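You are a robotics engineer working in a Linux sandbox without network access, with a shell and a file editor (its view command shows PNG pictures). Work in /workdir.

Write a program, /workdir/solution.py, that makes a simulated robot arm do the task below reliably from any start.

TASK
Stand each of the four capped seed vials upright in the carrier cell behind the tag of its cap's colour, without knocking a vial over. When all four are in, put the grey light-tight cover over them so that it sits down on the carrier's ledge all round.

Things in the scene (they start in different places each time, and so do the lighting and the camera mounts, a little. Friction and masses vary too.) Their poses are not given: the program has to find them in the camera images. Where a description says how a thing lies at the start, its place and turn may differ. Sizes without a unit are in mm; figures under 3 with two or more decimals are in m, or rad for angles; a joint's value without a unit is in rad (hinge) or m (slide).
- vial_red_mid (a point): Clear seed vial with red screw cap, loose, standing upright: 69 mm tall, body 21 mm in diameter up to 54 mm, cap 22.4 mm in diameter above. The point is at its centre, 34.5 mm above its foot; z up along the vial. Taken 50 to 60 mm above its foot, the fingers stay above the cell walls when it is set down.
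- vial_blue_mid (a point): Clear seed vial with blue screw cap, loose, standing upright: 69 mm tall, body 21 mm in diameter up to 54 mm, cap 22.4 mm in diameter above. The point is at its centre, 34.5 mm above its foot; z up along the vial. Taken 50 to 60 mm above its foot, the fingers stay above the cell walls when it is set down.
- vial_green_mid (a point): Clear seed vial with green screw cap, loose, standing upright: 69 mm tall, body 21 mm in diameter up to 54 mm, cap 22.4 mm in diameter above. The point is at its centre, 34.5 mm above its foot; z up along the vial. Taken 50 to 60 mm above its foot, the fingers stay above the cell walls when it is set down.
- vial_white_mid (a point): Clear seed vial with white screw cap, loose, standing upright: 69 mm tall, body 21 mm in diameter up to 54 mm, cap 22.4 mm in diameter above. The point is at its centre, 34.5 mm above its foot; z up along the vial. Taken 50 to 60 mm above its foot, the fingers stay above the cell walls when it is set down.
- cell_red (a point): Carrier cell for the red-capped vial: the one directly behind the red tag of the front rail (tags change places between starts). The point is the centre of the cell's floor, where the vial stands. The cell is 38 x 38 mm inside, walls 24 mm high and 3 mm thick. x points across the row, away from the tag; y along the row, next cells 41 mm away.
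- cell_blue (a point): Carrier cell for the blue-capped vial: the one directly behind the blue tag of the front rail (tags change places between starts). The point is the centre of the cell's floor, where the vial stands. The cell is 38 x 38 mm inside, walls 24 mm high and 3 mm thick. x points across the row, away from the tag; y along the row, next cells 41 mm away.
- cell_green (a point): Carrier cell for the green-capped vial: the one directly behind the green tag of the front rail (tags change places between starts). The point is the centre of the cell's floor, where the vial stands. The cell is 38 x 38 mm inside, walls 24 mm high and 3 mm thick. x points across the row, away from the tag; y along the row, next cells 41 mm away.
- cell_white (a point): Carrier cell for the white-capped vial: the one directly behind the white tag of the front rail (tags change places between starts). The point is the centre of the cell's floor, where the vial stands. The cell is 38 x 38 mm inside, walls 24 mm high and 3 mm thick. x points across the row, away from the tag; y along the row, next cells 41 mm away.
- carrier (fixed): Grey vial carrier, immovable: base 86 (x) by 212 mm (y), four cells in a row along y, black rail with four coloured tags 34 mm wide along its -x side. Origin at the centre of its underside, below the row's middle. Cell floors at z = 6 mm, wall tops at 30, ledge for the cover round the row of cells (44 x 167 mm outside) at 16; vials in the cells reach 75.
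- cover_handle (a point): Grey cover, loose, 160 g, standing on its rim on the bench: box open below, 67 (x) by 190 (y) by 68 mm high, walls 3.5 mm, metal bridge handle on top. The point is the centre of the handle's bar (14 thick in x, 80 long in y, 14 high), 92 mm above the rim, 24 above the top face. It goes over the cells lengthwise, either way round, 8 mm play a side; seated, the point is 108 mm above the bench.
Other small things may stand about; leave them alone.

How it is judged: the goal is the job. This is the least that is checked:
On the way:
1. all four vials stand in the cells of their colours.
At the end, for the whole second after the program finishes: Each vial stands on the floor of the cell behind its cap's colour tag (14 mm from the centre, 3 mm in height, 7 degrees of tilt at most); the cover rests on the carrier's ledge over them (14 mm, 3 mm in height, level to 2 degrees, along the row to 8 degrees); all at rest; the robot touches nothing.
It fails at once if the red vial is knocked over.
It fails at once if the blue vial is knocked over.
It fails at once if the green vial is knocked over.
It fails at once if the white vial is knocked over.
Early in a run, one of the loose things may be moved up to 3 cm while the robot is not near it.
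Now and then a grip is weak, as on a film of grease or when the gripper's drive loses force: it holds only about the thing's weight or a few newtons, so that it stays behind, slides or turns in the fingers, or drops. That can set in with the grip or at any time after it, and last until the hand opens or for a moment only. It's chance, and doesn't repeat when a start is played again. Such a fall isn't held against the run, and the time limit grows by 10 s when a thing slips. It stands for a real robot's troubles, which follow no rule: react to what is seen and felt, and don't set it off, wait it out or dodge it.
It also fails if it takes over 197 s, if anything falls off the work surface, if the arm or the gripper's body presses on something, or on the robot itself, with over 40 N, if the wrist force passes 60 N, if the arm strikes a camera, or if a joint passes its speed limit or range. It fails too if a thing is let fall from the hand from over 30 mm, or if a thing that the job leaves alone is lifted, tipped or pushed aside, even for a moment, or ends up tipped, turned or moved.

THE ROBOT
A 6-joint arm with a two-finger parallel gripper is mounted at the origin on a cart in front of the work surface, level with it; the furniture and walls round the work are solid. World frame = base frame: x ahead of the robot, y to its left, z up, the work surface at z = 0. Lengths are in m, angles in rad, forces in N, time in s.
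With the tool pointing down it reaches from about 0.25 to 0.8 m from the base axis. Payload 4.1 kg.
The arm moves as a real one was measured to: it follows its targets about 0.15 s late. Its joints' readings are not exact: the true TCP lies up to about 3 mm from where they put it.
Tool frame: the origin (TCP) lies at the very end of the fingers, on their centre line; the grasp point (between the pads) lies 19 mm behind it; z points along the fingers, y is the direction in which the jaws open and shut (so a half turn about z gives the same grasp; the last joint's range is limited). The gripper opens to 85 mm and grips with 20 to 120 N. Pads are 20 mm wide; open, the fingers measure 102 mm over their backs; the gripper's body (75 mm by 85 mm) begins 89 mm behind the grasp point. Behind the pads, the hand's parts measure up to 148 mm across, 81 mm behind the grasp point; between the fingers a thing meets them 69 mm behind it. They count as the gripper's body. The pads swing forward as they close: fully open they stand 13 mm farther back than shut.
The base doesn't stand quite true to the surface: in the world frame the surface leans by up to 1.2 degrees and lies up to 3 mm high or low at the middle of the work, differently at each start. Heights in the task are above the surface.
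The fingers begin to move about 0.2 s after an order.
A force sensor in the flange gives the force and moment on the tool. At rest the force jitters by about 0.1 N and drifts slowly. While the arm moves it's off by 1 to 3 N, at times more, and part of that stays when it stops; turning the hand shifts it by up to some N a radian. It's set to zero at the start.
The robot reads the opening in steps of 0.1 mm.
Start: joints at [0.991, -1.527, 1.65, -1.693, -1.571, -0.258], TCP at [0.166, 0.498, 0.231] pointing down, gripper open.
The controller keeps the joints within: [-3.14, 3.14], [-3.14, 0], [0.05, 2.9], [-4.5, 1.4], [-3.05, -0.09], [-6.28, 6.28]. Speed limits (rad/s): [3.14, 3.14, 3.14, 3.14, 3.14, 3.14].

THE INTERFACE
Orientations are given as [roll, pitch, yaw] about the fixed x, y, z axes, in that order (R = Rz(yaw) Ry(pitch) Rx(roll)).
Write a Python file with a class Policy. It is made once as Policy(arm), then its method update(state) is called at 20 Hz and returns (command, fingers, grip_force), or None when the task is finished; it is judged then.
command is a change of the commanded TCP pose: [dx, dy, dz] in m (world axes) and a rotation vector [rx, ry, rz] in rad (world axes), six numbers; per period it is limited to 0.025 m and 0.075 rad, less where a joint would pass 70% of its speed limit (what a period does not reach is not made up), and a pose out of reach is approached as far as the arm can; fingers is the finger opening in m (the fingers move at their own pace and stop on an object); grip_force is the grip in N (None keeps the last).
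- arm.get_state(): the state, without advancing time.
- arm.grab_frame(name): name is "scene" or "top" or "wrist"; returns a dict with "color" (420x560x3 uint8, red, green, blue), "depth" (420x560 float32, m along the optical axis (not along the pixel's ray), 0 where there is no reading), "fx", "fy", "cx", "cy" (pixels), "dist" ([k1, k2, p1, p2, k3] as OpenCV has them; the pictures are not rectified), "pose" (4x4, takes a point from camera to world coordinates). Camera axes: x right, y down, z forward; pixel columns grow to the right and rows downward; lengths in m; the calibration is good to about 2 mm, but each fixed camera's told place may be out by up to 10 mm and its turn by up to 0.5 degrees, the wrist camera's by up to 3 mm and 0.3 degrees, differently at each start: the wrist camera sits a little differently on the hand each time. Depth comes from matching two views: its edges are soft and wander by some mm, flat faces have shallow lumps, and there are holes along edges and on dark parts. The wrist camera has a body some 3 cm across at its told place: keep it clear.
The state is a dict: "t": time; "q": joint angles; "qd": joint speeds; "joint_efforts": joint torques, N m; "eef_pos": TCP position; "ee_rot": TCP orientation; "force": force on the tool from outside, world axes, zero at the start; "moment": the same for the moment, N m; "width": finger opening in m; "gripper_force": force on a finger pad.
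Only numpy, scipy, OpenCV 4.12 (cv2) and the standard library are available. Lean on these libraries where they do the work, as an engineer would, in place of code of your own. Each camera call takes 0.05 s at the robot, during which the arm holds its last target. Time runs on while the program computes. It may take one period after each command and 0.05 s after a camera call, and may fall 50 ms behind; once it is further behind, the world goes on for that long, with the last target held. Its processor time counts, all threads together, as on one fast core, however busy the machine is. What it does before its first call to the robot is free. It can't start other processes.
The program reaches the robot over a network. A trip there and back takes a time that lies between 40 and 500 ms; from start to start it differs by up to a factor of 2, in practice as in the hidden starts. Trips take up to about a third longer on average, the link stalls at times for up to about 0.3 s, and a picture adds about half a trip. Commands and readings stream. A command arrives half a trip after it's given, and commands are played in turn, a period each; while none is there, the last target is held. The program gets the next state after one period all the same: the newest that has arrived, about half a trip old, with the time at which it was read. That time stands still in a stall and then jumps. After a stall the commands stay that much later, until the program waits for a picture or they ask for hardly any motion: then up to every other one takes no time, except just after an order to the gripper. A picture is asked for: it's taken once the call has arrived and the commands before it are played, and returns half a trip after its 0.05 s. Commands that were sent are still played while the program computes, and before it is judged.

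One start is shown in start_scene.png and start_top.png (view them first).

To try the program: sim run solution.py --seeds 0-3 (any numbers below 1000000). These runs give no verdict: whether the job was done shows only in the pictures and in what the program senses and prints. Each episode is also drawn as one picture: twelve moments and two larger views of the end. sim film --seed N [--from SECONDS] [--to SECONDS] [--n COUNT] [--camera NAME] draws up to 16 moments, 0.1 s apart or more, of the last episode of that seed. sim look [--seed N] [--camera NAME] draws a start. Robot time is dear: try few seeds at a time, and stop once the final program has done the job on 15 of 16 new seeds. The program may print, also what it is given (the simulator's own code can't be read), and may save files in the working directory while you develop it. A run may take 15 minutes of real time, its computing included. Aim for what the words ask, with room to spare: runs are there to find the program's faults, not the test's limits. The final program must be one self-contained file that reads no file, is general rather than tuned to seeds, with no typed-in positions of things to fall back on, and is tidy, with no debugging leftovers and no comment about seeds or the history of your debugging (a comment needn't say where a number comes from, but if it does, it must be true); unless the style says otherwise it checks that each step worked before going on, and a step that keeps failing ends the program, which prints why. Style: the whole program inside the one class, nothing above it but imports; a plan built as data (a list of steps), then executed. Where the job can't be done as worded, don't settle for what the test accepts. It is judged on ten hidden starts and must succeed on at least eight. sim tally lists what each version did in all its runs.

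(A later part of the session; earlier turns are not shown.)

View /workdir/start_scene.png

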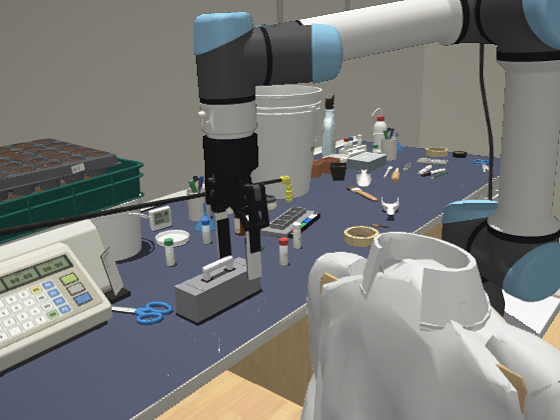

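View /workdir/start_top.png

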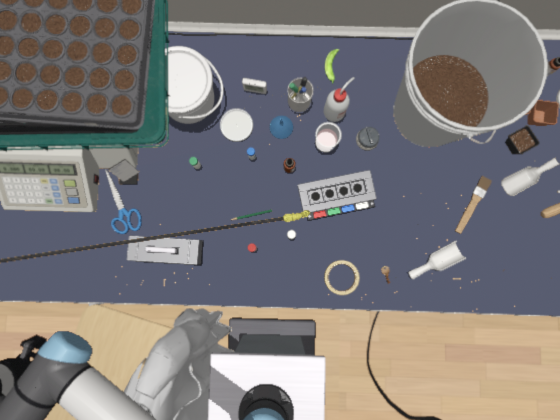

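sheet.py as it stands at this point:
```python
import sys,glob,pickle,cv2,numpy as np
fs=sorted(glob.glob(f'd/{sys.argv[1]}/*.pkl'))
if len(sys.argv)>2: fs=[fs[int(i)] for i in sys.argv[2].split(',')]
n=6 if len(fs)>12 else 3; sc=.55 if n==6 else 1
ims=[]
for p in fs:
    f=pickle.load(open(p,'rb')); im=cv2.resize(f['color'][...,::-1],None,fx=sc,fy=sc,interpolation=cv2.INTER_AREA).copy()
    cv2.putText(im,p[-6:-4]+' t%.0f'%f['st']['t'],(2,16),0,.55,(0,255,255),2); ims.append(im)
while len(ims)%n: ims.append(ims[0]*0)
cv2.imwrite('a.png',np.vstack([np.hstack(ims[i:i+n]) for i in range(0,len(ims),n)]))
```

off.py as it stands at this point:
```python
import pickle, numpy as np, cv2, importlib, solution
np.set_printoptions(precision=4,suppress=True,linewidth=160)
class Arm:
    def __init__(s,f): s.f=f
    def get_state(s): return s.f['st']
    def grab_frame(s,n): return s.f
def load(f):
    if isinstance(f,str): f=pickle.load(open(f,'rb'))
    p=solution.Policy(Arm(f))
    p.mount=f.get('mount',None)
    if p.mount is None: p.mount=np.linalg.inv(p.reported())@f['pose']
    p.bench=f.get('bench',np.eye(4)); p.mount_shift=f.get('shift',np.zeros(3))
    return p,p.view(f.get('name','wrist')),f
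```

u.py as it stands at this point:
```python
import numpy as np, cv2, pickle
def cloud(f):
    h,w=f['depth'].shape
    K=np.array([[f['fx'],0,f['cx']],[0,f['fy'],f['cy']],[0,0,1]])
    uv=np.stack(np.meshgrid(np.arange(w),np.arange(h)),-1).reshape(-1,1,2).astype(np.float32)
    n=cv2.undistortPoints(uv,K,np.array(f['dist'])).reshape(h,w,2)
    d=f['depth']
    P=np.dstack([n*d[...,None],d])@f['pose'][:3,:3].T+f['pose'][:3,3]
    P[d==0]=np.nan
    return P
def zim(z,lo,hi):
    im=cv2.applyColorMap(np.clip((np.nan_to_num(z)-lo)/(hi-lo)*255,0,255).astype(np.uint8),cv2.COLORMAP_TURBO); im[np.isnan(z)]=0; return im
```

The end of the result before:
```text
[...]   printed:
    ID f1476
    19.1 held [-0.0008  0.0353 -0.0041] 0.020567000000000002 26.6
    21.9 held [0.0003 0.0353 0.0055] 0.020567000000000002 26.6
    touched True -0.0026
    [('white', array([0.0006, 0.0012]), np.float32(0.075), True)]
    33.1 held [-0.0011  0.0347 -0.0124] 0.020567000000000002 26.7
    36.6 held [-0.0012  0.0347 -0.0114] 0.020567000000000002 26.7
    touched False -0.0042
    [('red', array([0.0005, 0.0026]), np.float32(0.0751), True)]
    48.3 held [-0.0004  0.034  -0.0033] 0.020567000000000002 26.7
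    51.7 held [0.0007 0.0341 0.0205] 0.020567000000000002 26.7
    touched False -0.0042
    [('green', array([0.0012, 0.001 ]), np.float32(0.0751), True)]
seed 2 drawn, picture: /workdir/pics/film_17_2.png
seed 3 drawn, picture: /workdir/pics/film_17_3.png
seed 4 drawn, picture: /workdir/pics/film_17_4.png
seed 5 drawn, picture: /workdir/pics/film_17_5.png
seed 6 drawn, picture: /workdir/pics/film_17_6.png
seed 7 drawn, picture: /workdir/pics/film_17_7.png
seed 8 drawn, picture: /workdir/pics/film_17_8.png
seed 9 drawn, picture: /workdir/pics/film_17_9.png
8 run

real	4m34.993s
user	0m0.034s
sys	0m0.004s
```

```bash
cd /workdir; cat > weak.py <<'E'
import sys
for d in sys.argv[1:]:
    L=[l.split() for l in open(f'd/{d}/log.txt') if l[0]!='#']; prev=None; t0=None; out=[]
    for l in L:
        t,w,gf,op=float(l[0]),float(l[16]),float(l[18]),float(l[20])
        if op>0: prev=None;t0=None; continue
        if t0 is None:
            if w<.0225 and gf>0 or w<.005: t0=t
            else: continue
        k='gone' if w<.009 else 'ok' if gf>19 else 'weak'
        if k!=prev and not(prev is None and k=='ok'): out.append(f'  t {t} (+{t-t0:.2f}) {k} gf {gf} w {w} at {l[8:11]}')
        prev=k
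    print(d); print('\n'.join(out))
E
python3 weak.py 8abe6 6875f b5177 41b74 caccf 1982b 5e7d5 577e6 bfbfe f1476; tail -n 60 d/f1476/log.txt | awk 'NR%5==0'; python3 sheet.py bfbfe 16,17,18,19,20,21,22,3,2; cp a.png b.png;  python3 sheet.py 41b74 12,13,14,15,16,17
```

View /workdir/pics/film_17_9.png

View /workdir/a.png

View /workdir/b.png

```text
8abe6

6875f
  t 71.41 (+0.00) weak gf 12.2 w 0.0215 at ['0.6681', '0.1170', '0.0330']
  t 71.45 (+0.04) ok gf 26.8 w 0.0207 at ['0.6682', '0.1170', '0.0331']
b5177
  t 19.76 (+0.31) weak gf 2.1 w 0.0223 at ['0.4596', '-0.0328', '0.0330']
  t 41.73 (+0.00) weak gf 12.6 w 0.0215 at ['0.4257', '0.0015', '0.0330']
  t 41.8 (+0.07) ok gf 26.7 w 0.0207 at ['0.4258', '0.0015', '0.0331']
  t 71.83 (+0.00) weak gf 12.6 w 0.0215 at ['0.5517', '0.1506', '0.0330']
  t 71.88 (+0.05) ok gf 27.0 w 0.0208 at ['0.5518', '0.1506', '0.0331']
41b74
  t 34.66 (+0.00) weak gf 12.3 w 0.0215 at ['0.4555', '-0.0295', '0.0330']
  t 34.73 (+0.07) ok gf 26.8 w 0.0207 at ['0.4556', '-0.0295', '0.0331']
  t 36.27 (+1.61) weak gf 5.6 w 0.022 at ['0.4555', '-0.0295', '0.0450']
  t 36.87 (+2.21) gone gf 0.0 w 0.0004 at ['0.4558', '-0.0296', '0.0934']
caccf
  t 34.22 (+0.00) weak gf 12.7 w 0.0215 at ['0.6028', '-0.0006', '0.0330']
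  t 34.27 (+0.05) ok gf 27.1 w 0.0208 at ['0.6029', '-0.0006', '0.0331']
1982b
  t 18.48 (+0.25) weak gf 4.5 w 0.022 at ['0.6694', '0.0334', '0.0330']
  t 33.16 (+0.19) weak gf 13.5 w 0.0215 at ['0.4149', '-0.0846', '0.0330']
5e7d5
  t 20.01 (+0.00) weak gf 11.4 w 0.0215 at ['0.5670', '-0.0822', '0.0330']
  t 20.06 (+0.05) ok gf 26.6 w 0.0206 at ['0.5671', '-0.0823', '0.0332']
  t 66.82 (+0.00) weak gf 11.6 w 0.0215 at ['0.6141', '0.2067', '0.0330']
  t 66.84 (+0.02) ok gf 26.5 w 0.0206 at ['0.6142', '0.2067', '0.0332']
  t 67.17 (+0.35) weak gf 7.2 w 0.0219 at ['0.6142', '0.2067', '0.0331']
577e6
  t 19.59 (+0.00) weak gf 12.3 w 0.0215 at ['0.6689', '-0.0462', '0.0330']
  t 19.63 (+0.04) ok gf 26.8 w 0.0207 at ['0.6690', '-0.0462', '0.0332']
  t 21.03 (+1.44) weak gf 4.3 w 0.022 at ['0.6689', '-0.0462', '0.0450']
  t 67.55 (+0.00) weak gf 12.8 w 0.0215 at ['0.6795', '0.1958', '0.0330']
  t 67.57 (+0.02) ok gf 26.7 w 0.0207 at ['0.6796', '0.1958', '0.0331']
bfbfe
  t 18.6 (+0.25) weak gf 6.0 w 0.0219 at ['0.4948', '-0.0408', '0.0330']
  t 32.95 (+0.00) weak gf 12.6 w 0.0215 at ['0.6781', '0.0055', '0.0330']
  t 33.0 (+0.05) ok gf 26.7 w 0.0207 at ['0.6782', '0.0055', '0.0331']
f1476
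  t 18.2 (+0.00) weak gf 11.3 w 0.0215 at ['0.6680', '-0.0544', '0.0330']
  t 18.25 (+0.05) ok gf 26.7 w 0.0206 at ['0.6681', '-0.0545', '0.0331']
58.48 cmd 0.6395 -0.0560 0.1350 1.7727 -0.0110 at 0.6189 -0.1981 0.1350 F -0.2 0.0 0.2 w 0.0460 gf 0.0 op 0.046
58.73 cmd 0.6520 0.0289 0.1350 1.7727 -0.0071 at 0.6295 -0.1282 0.1350 F 0.4 0.7 -0.8 w 0.0460 gf 0.0 op 0.046
58.98 cmd 0.6632 0.1043 0.1350 1.7727 -0.0035 at 0.6418 -0.0454 0.1350 F -0.3 1.3 -0.1 w 0.0460 gf 0.0 op 0.046
59.23 cmd 0.6711 0.1582 0.1350 1.7727 -0.0010 at 0.6537 0.0356 0.1351 F 0.8 1.1 0.2 w 0.0460 gf 0.0 op 0.046
59.47 cmd 0.6741 0.1789 0.1350 1.7727 0.0000 at 0.6640 0.1067 0.1351 F 0.6 0.8 -0.7 w 0.0460 gf 0.0 op 0.046
59.73 cmd 0.6741 0.1789 0.1350 1.7727 0.0000 at 0.6715 0.1598 0.1350 F -0.2 2.1 0.0 w 0.0460 gf 0.0 op 0.046
59.97 cmd 0.6741 0.1789 0.1350 1.7727 0.0000 at 0.6739 0.1776 0.1350 F -0.4 0.8 -0.3 w 0.0460 gf 0.0 op 0.046
60.55 cmd 0.6738 0.1814 0.1350 1.8238 0.0000 at 0.6741 0.1789 0.1350 F -0.5 0.7 -0.5 w 0.0460 gf 0.0 op 0.046
60.80 cmd 0.6726 0.1905 0.1350 2.0063 0.0000 at 0.6741 0.1792 0.1350 F -0.5 0.8 -0.2 w 0.0460 gf 0.0 op 0.046
61.06 cmd 0.6708 0.2039 0.1350 2.2772 0.0000 at 0.6738 0.1819 0.1350 F 0.4 1.1 -0.1 w 0.0460 gf 0.0 op 0.046
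61.31 cmd 0.6688 0.2195 0.1350 2.5899 0.0000 at 0.6726 0.1910 0.1350 F -0.5 1.4 0.1 w 0.0460 gf 0.0 op 0.046
61.55 cmd 0.6668 0.2348 0.1350 2.8980 0.0000 at 0.6709 0.2039 0.1350 F -0.4 2.1 -0.6 w 0.0460 gf 0.0 op 0.046
```

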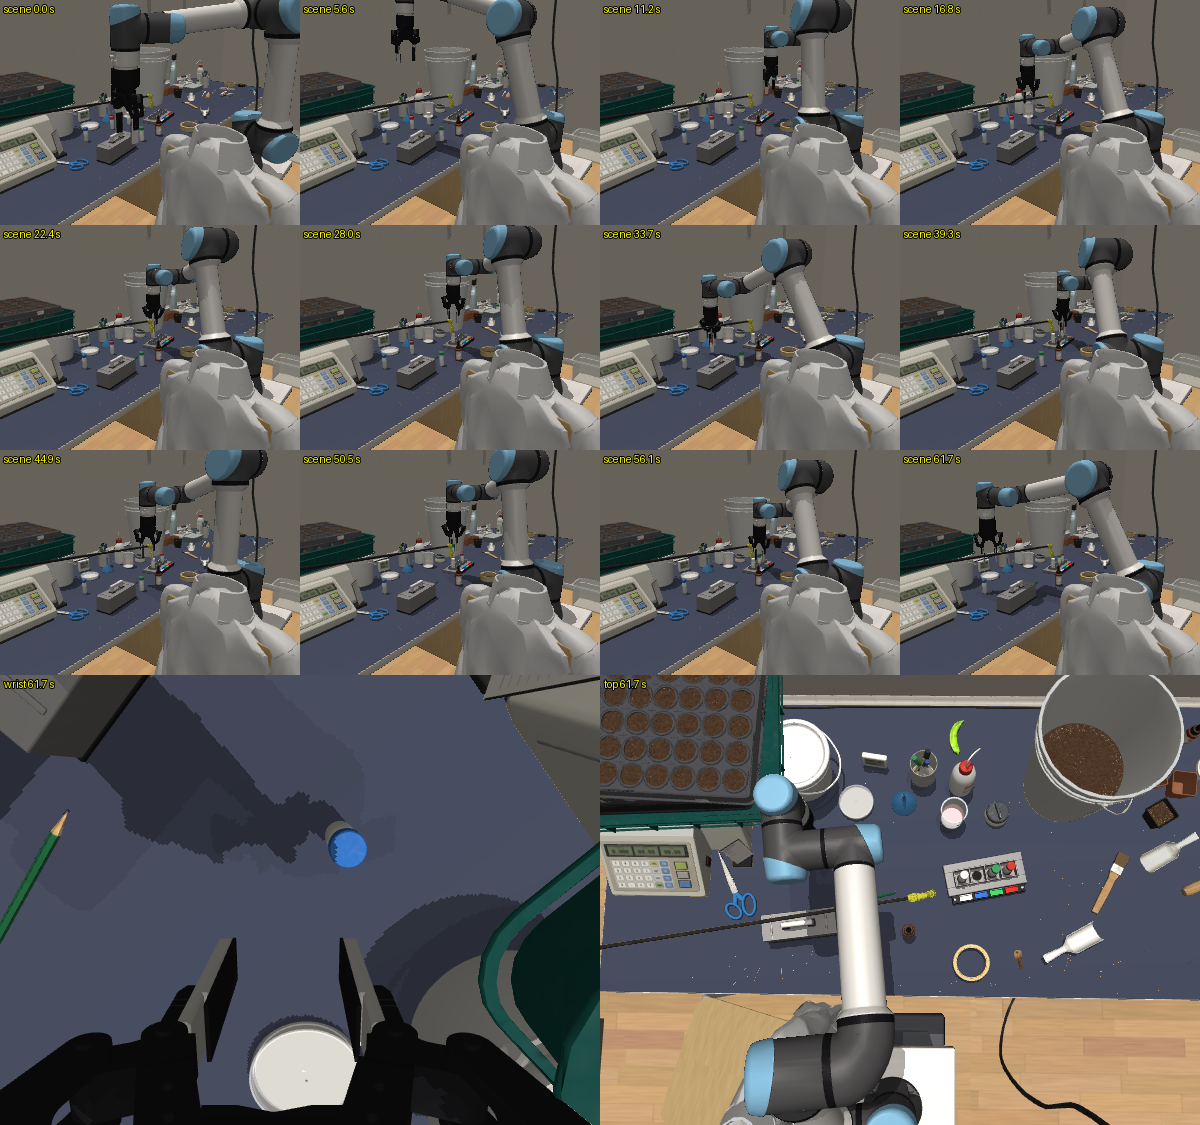

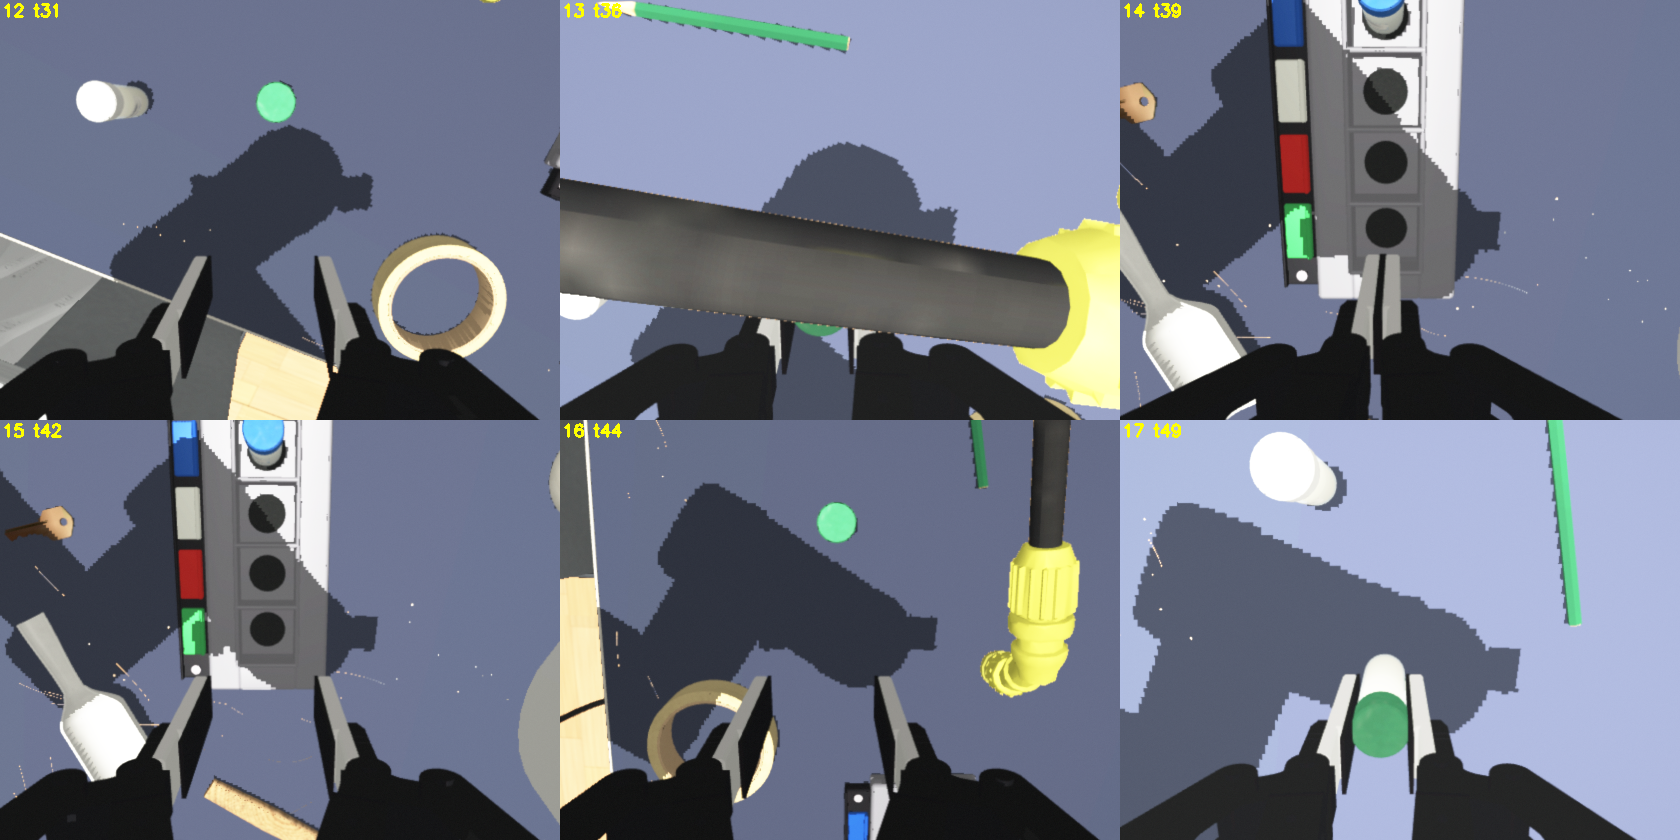

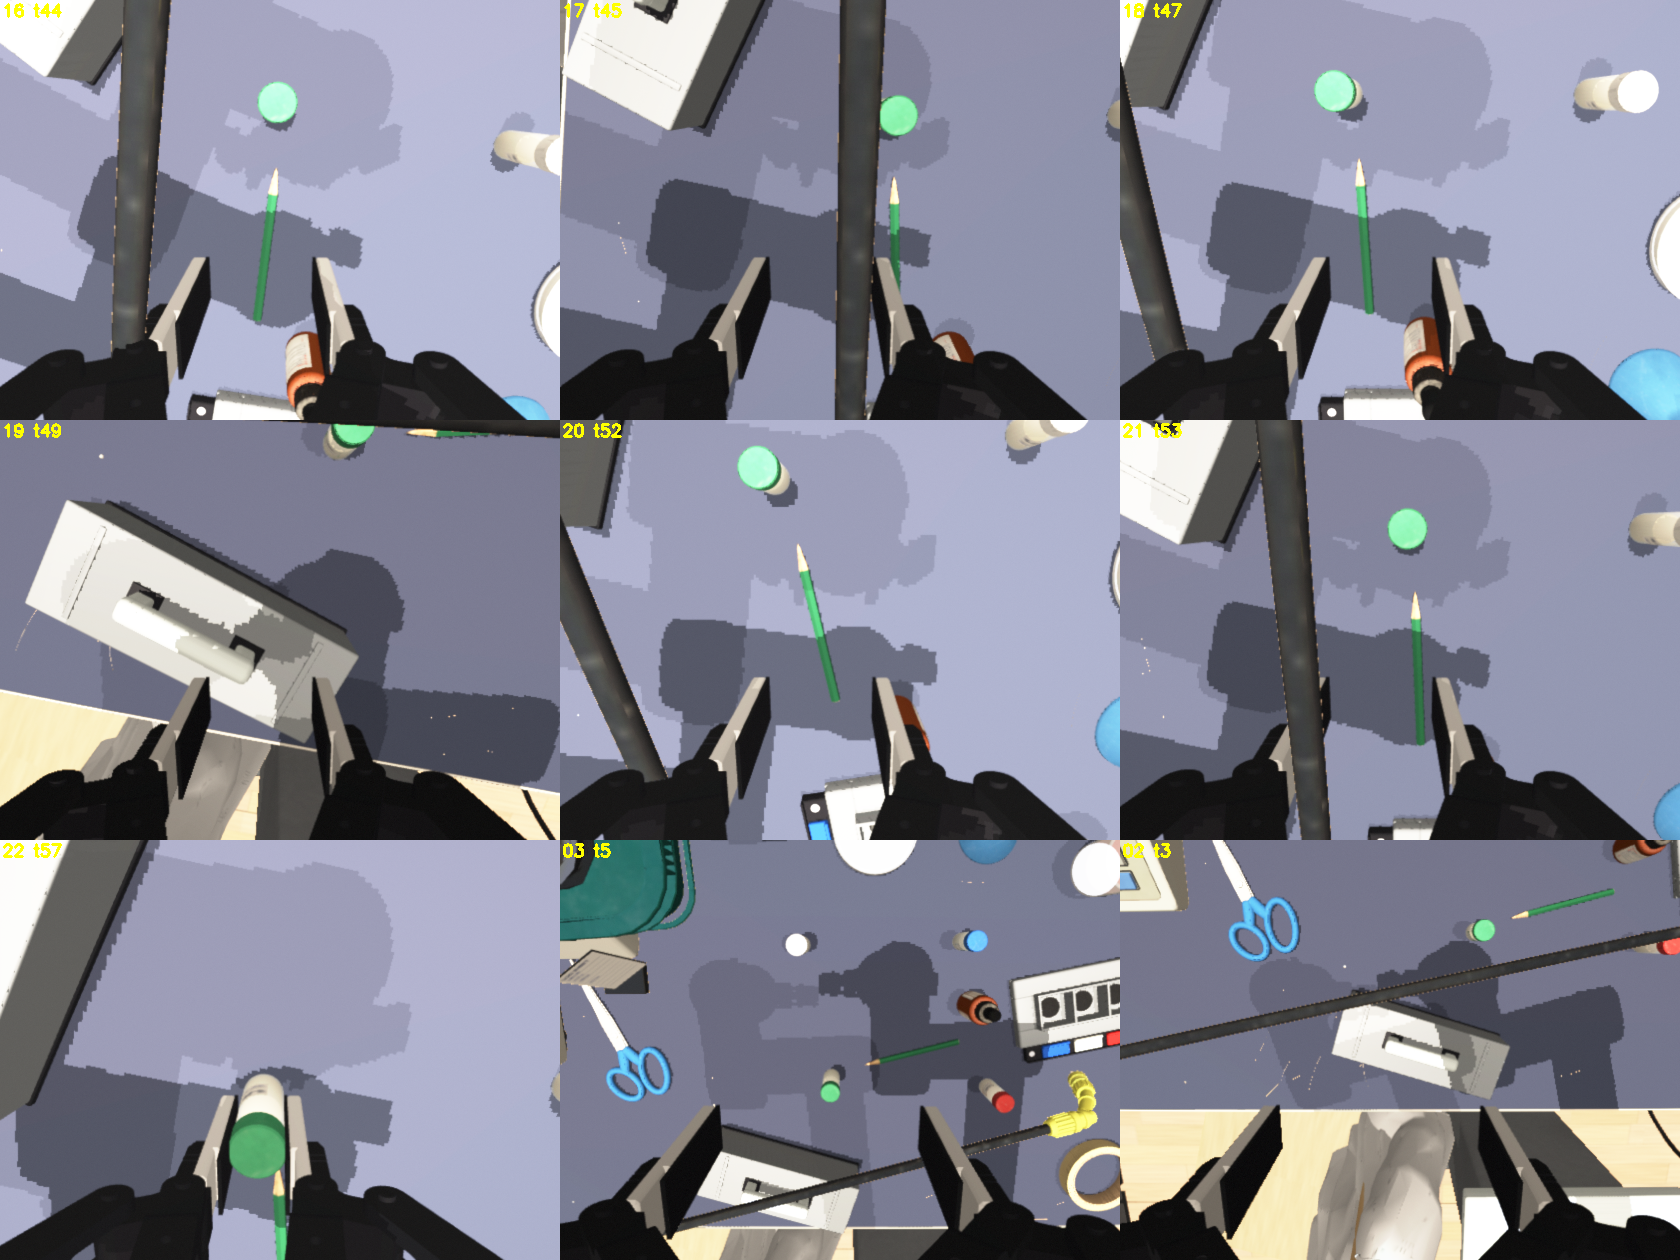

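```bash
cd /workdir; ls d/f1476 | tail -3; python3 -c "
from off import *
from u import zim
import glob
p,v,f=load('d/f1476/01.pkl'); p.map_tall_things(v); tall=p.tall.copy()
pts=[];G=np.zeros(p.MAP_SHAPE)
for n in sorted(glob.glob('d/f1476/*.pkl'))[2:]:
    q,w,f=load(n)
    if n[-6:-4] in('03','20'): print(n,[(c['colour'],c['xy']) for c in q.find_caps(w)])
    P=w['points'];m=(P[...,0]>.62)&(P[...,1]>.2)&(P[...,2]>.01)&(P[...,2]<f['hand'][2]-.01)|(P[...,0]>.68)&(P[...,1]>.26)
    pts.append(P[m])
P=np.vstack(pts); p.enter(G,P)
for z in np.arange(.02,.36,.03):
    Q=P[(P[:,2]>z)&(P[:,2]<z+.03)&(P[:,1]>.25)&(P[:,1]<.4)&(P[:,0]>.66)&(P[:,0]<.8)]
    if len(Q)>20: print(round(z,2),len(Q),np.percentile(Q[:,0],1),np.percentile(Q[:,1],1),np.percentile((Q[:,0]+Q[:,1]),1))
s=(slice(60,150),slice(170,270))
ims=[cv2.resize(zim(g[s],0,.35)[::-1,::-1],None,fx=7,fy=7,interpolation=0) for g in (tall,G)]
for im in ims:
  for x in (.6,.65,.7,.75): im[int((.9-x)/.004*7),::3]=255
  for y in (.2,.25,.3,.35): im[::3,int((.48-y)/.004*7)]=255
# hand outline
q,w,f=load('d/bfbfe/16.pkl'); T=(w['raw'].reshape(-1,3)-w['tool'][:3,3])@w['tool'][:3,:3]
for d in np.arange(0,.13,.01):
    m=(-T[:,2]>d)&(-T[:,2]<d+.01)&(np.abs(T[:,0])<.045)&(T[:,0]>0.005)&(w['hsv'].reshape(-1,3)[:,2]>-0)&(np.indices((420,560))[0].ravel()>250)&(T[:,1]>0)
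    if m.sum()>20: print('d',round(d,2),m.sum(),'y',np.percentile(T[m,1],[1,99]),'x',np.percentile(T[m,0],[50,97]))
cv2.imwrite('a.png',np.hstack(ims))
S={}
for d in '8abe6 6875f b5177 41b74 caccf 1982b 5e7d5 577e6 bfbfe f1476'.split():
  for n in sorted(glob.glob(f'd/{d}/*.pkl'))[2:]:
    q,w,f=load(n)
    if f['st']['width']<.03: continue
    got=[]
    q.colour_of=lambda h:(got.append(np.median(h,0)),len(got))[1]
    for c in q.find_caps(w): S.setdefault(d,[]).append(got[c['colour']-1])
  A=np.array(S[d]); 
  print(d,'low-sat',np.unique(A[A[:,1]<90][:,1].astype(int)//5*5), 'hues',np.unique(A[A[:,1]>45][:,0].astype(int)//3*3),'minV',A[:,2].min())
"
```

View /workdir/a.png

```text
19.pkl
20.pkl
log.txt
d/f1476/03.pkl [('red', array([0.694 , 0.0505])), ('white', array([ 0.6721, -0.0525])), ('blue', array([0.6655, 0.2545])), ('green', array([0.4773, 0.0669]))]
d/f1476/20.pkl [('blue', array([0.6639, 0.2569]))]
0.02 893 0.6605942 0.2510411 0.9296957
0.05 1851 0.6601988 0.25027588 0.9130402
0.08 774 0.6609914 0.2502231 1.0077565
0.11 230 0.68397665 0.2501155 0.98968786
0.14 324 0.69005364 0.26219308 0.97342175
0.17 7114 0.68892896 0.26089272 0.964266
0.2 2703 0.6899032 0.26159385 0.9676053
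0.23 8045 0.68670654 0.25916642 0.9593761
0.26 6801 0.68414575 0.25741625 0.95526326
d 0.0 58 y [0.0233 0.0307] x [0.0081 0.0093]
d 0.01 144 y [0.0222 0.03  ] x [0.0087 0.0092]
d 0.02 186 y [0.0222 0.03  ] x [0.0089 0.0094]
d 0.03 180 y [0.023  0.0303] x [0.0087 0.0096]
d 0.04 264 y [0.0231 0.0341] x [0.0089 0.0096]
d 0.05 457 y [0.0223 0.0355] x [0.0086 0.01  ]
d 0.06 488 y [0.0229 0.0358] x [0.0081 0.0101]
d 0.07 325 y [0.0243 0.0562] x [0.0096 0.012 ]
d 0.08 1640 y [0.023  0.0559] x [0.011 0.013]
d 0.09 2397 y [0.0189 0.0562] x [0.0111 0.0131]
d 0.1 2471 y [0.0162 0.0601] x [0.0117 0.0168]
d 0.11 923 y [0.015  0.0537] x [0.0165 0.0175]
8abe6 low-sat [ 0 20] hues [  0  72  99 102 105] minV 65.5
6875f low-sat [ 0 10 20 25 35 40] hues [  0   3  66  69  72 102 105 108] minV 49.5
b5177 low-sat [ 0 25 30] hues [  0   3   6  69  72  99 102 105 108] minV 28.0
41b74 low-sat [ 0 10 25 30] hues [  0   3  69  72  96  99 105 108] minV 46.0
caccf low-sat [ 0  5 10 25] hues [  0  69  72  75  93 105 108] minV 30.0
1982b low-sat [ 0  5 10 40 45 50] hues [  0   3  15  69  72  96 102 105] minV 25.0
5e7d5 low-sat [ 0 25] hues [  0  69  72  75  99 102 105 108] minV 37.0
577e6 low-sat [ 0 10 25 30] hues [  0   3  69  75  93  99 102 105 108] minV 22.0
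bfbfe low-sat [ 0 15 50 55 60 70] hues [  0  15  18  66  69  75  96  99 102 105] minV 42.0
f1476 low-sat [0 5] hues [ 0 66 72 78 96 99] minV 135.0
```

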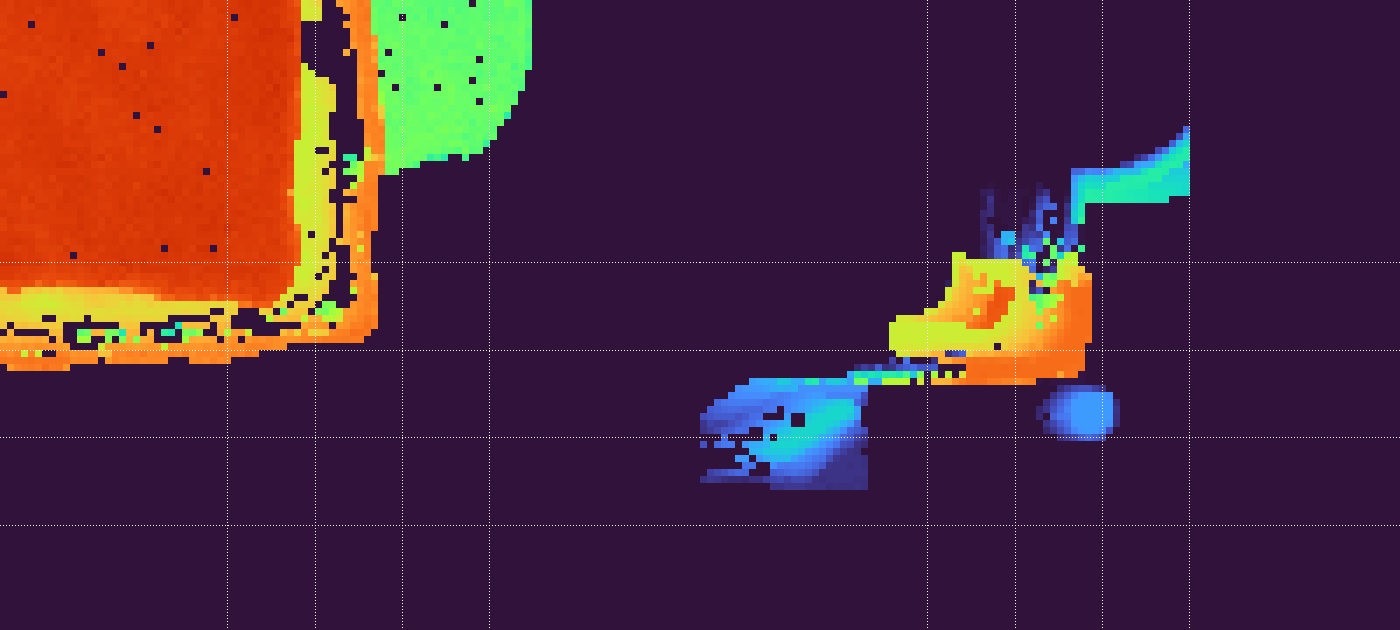

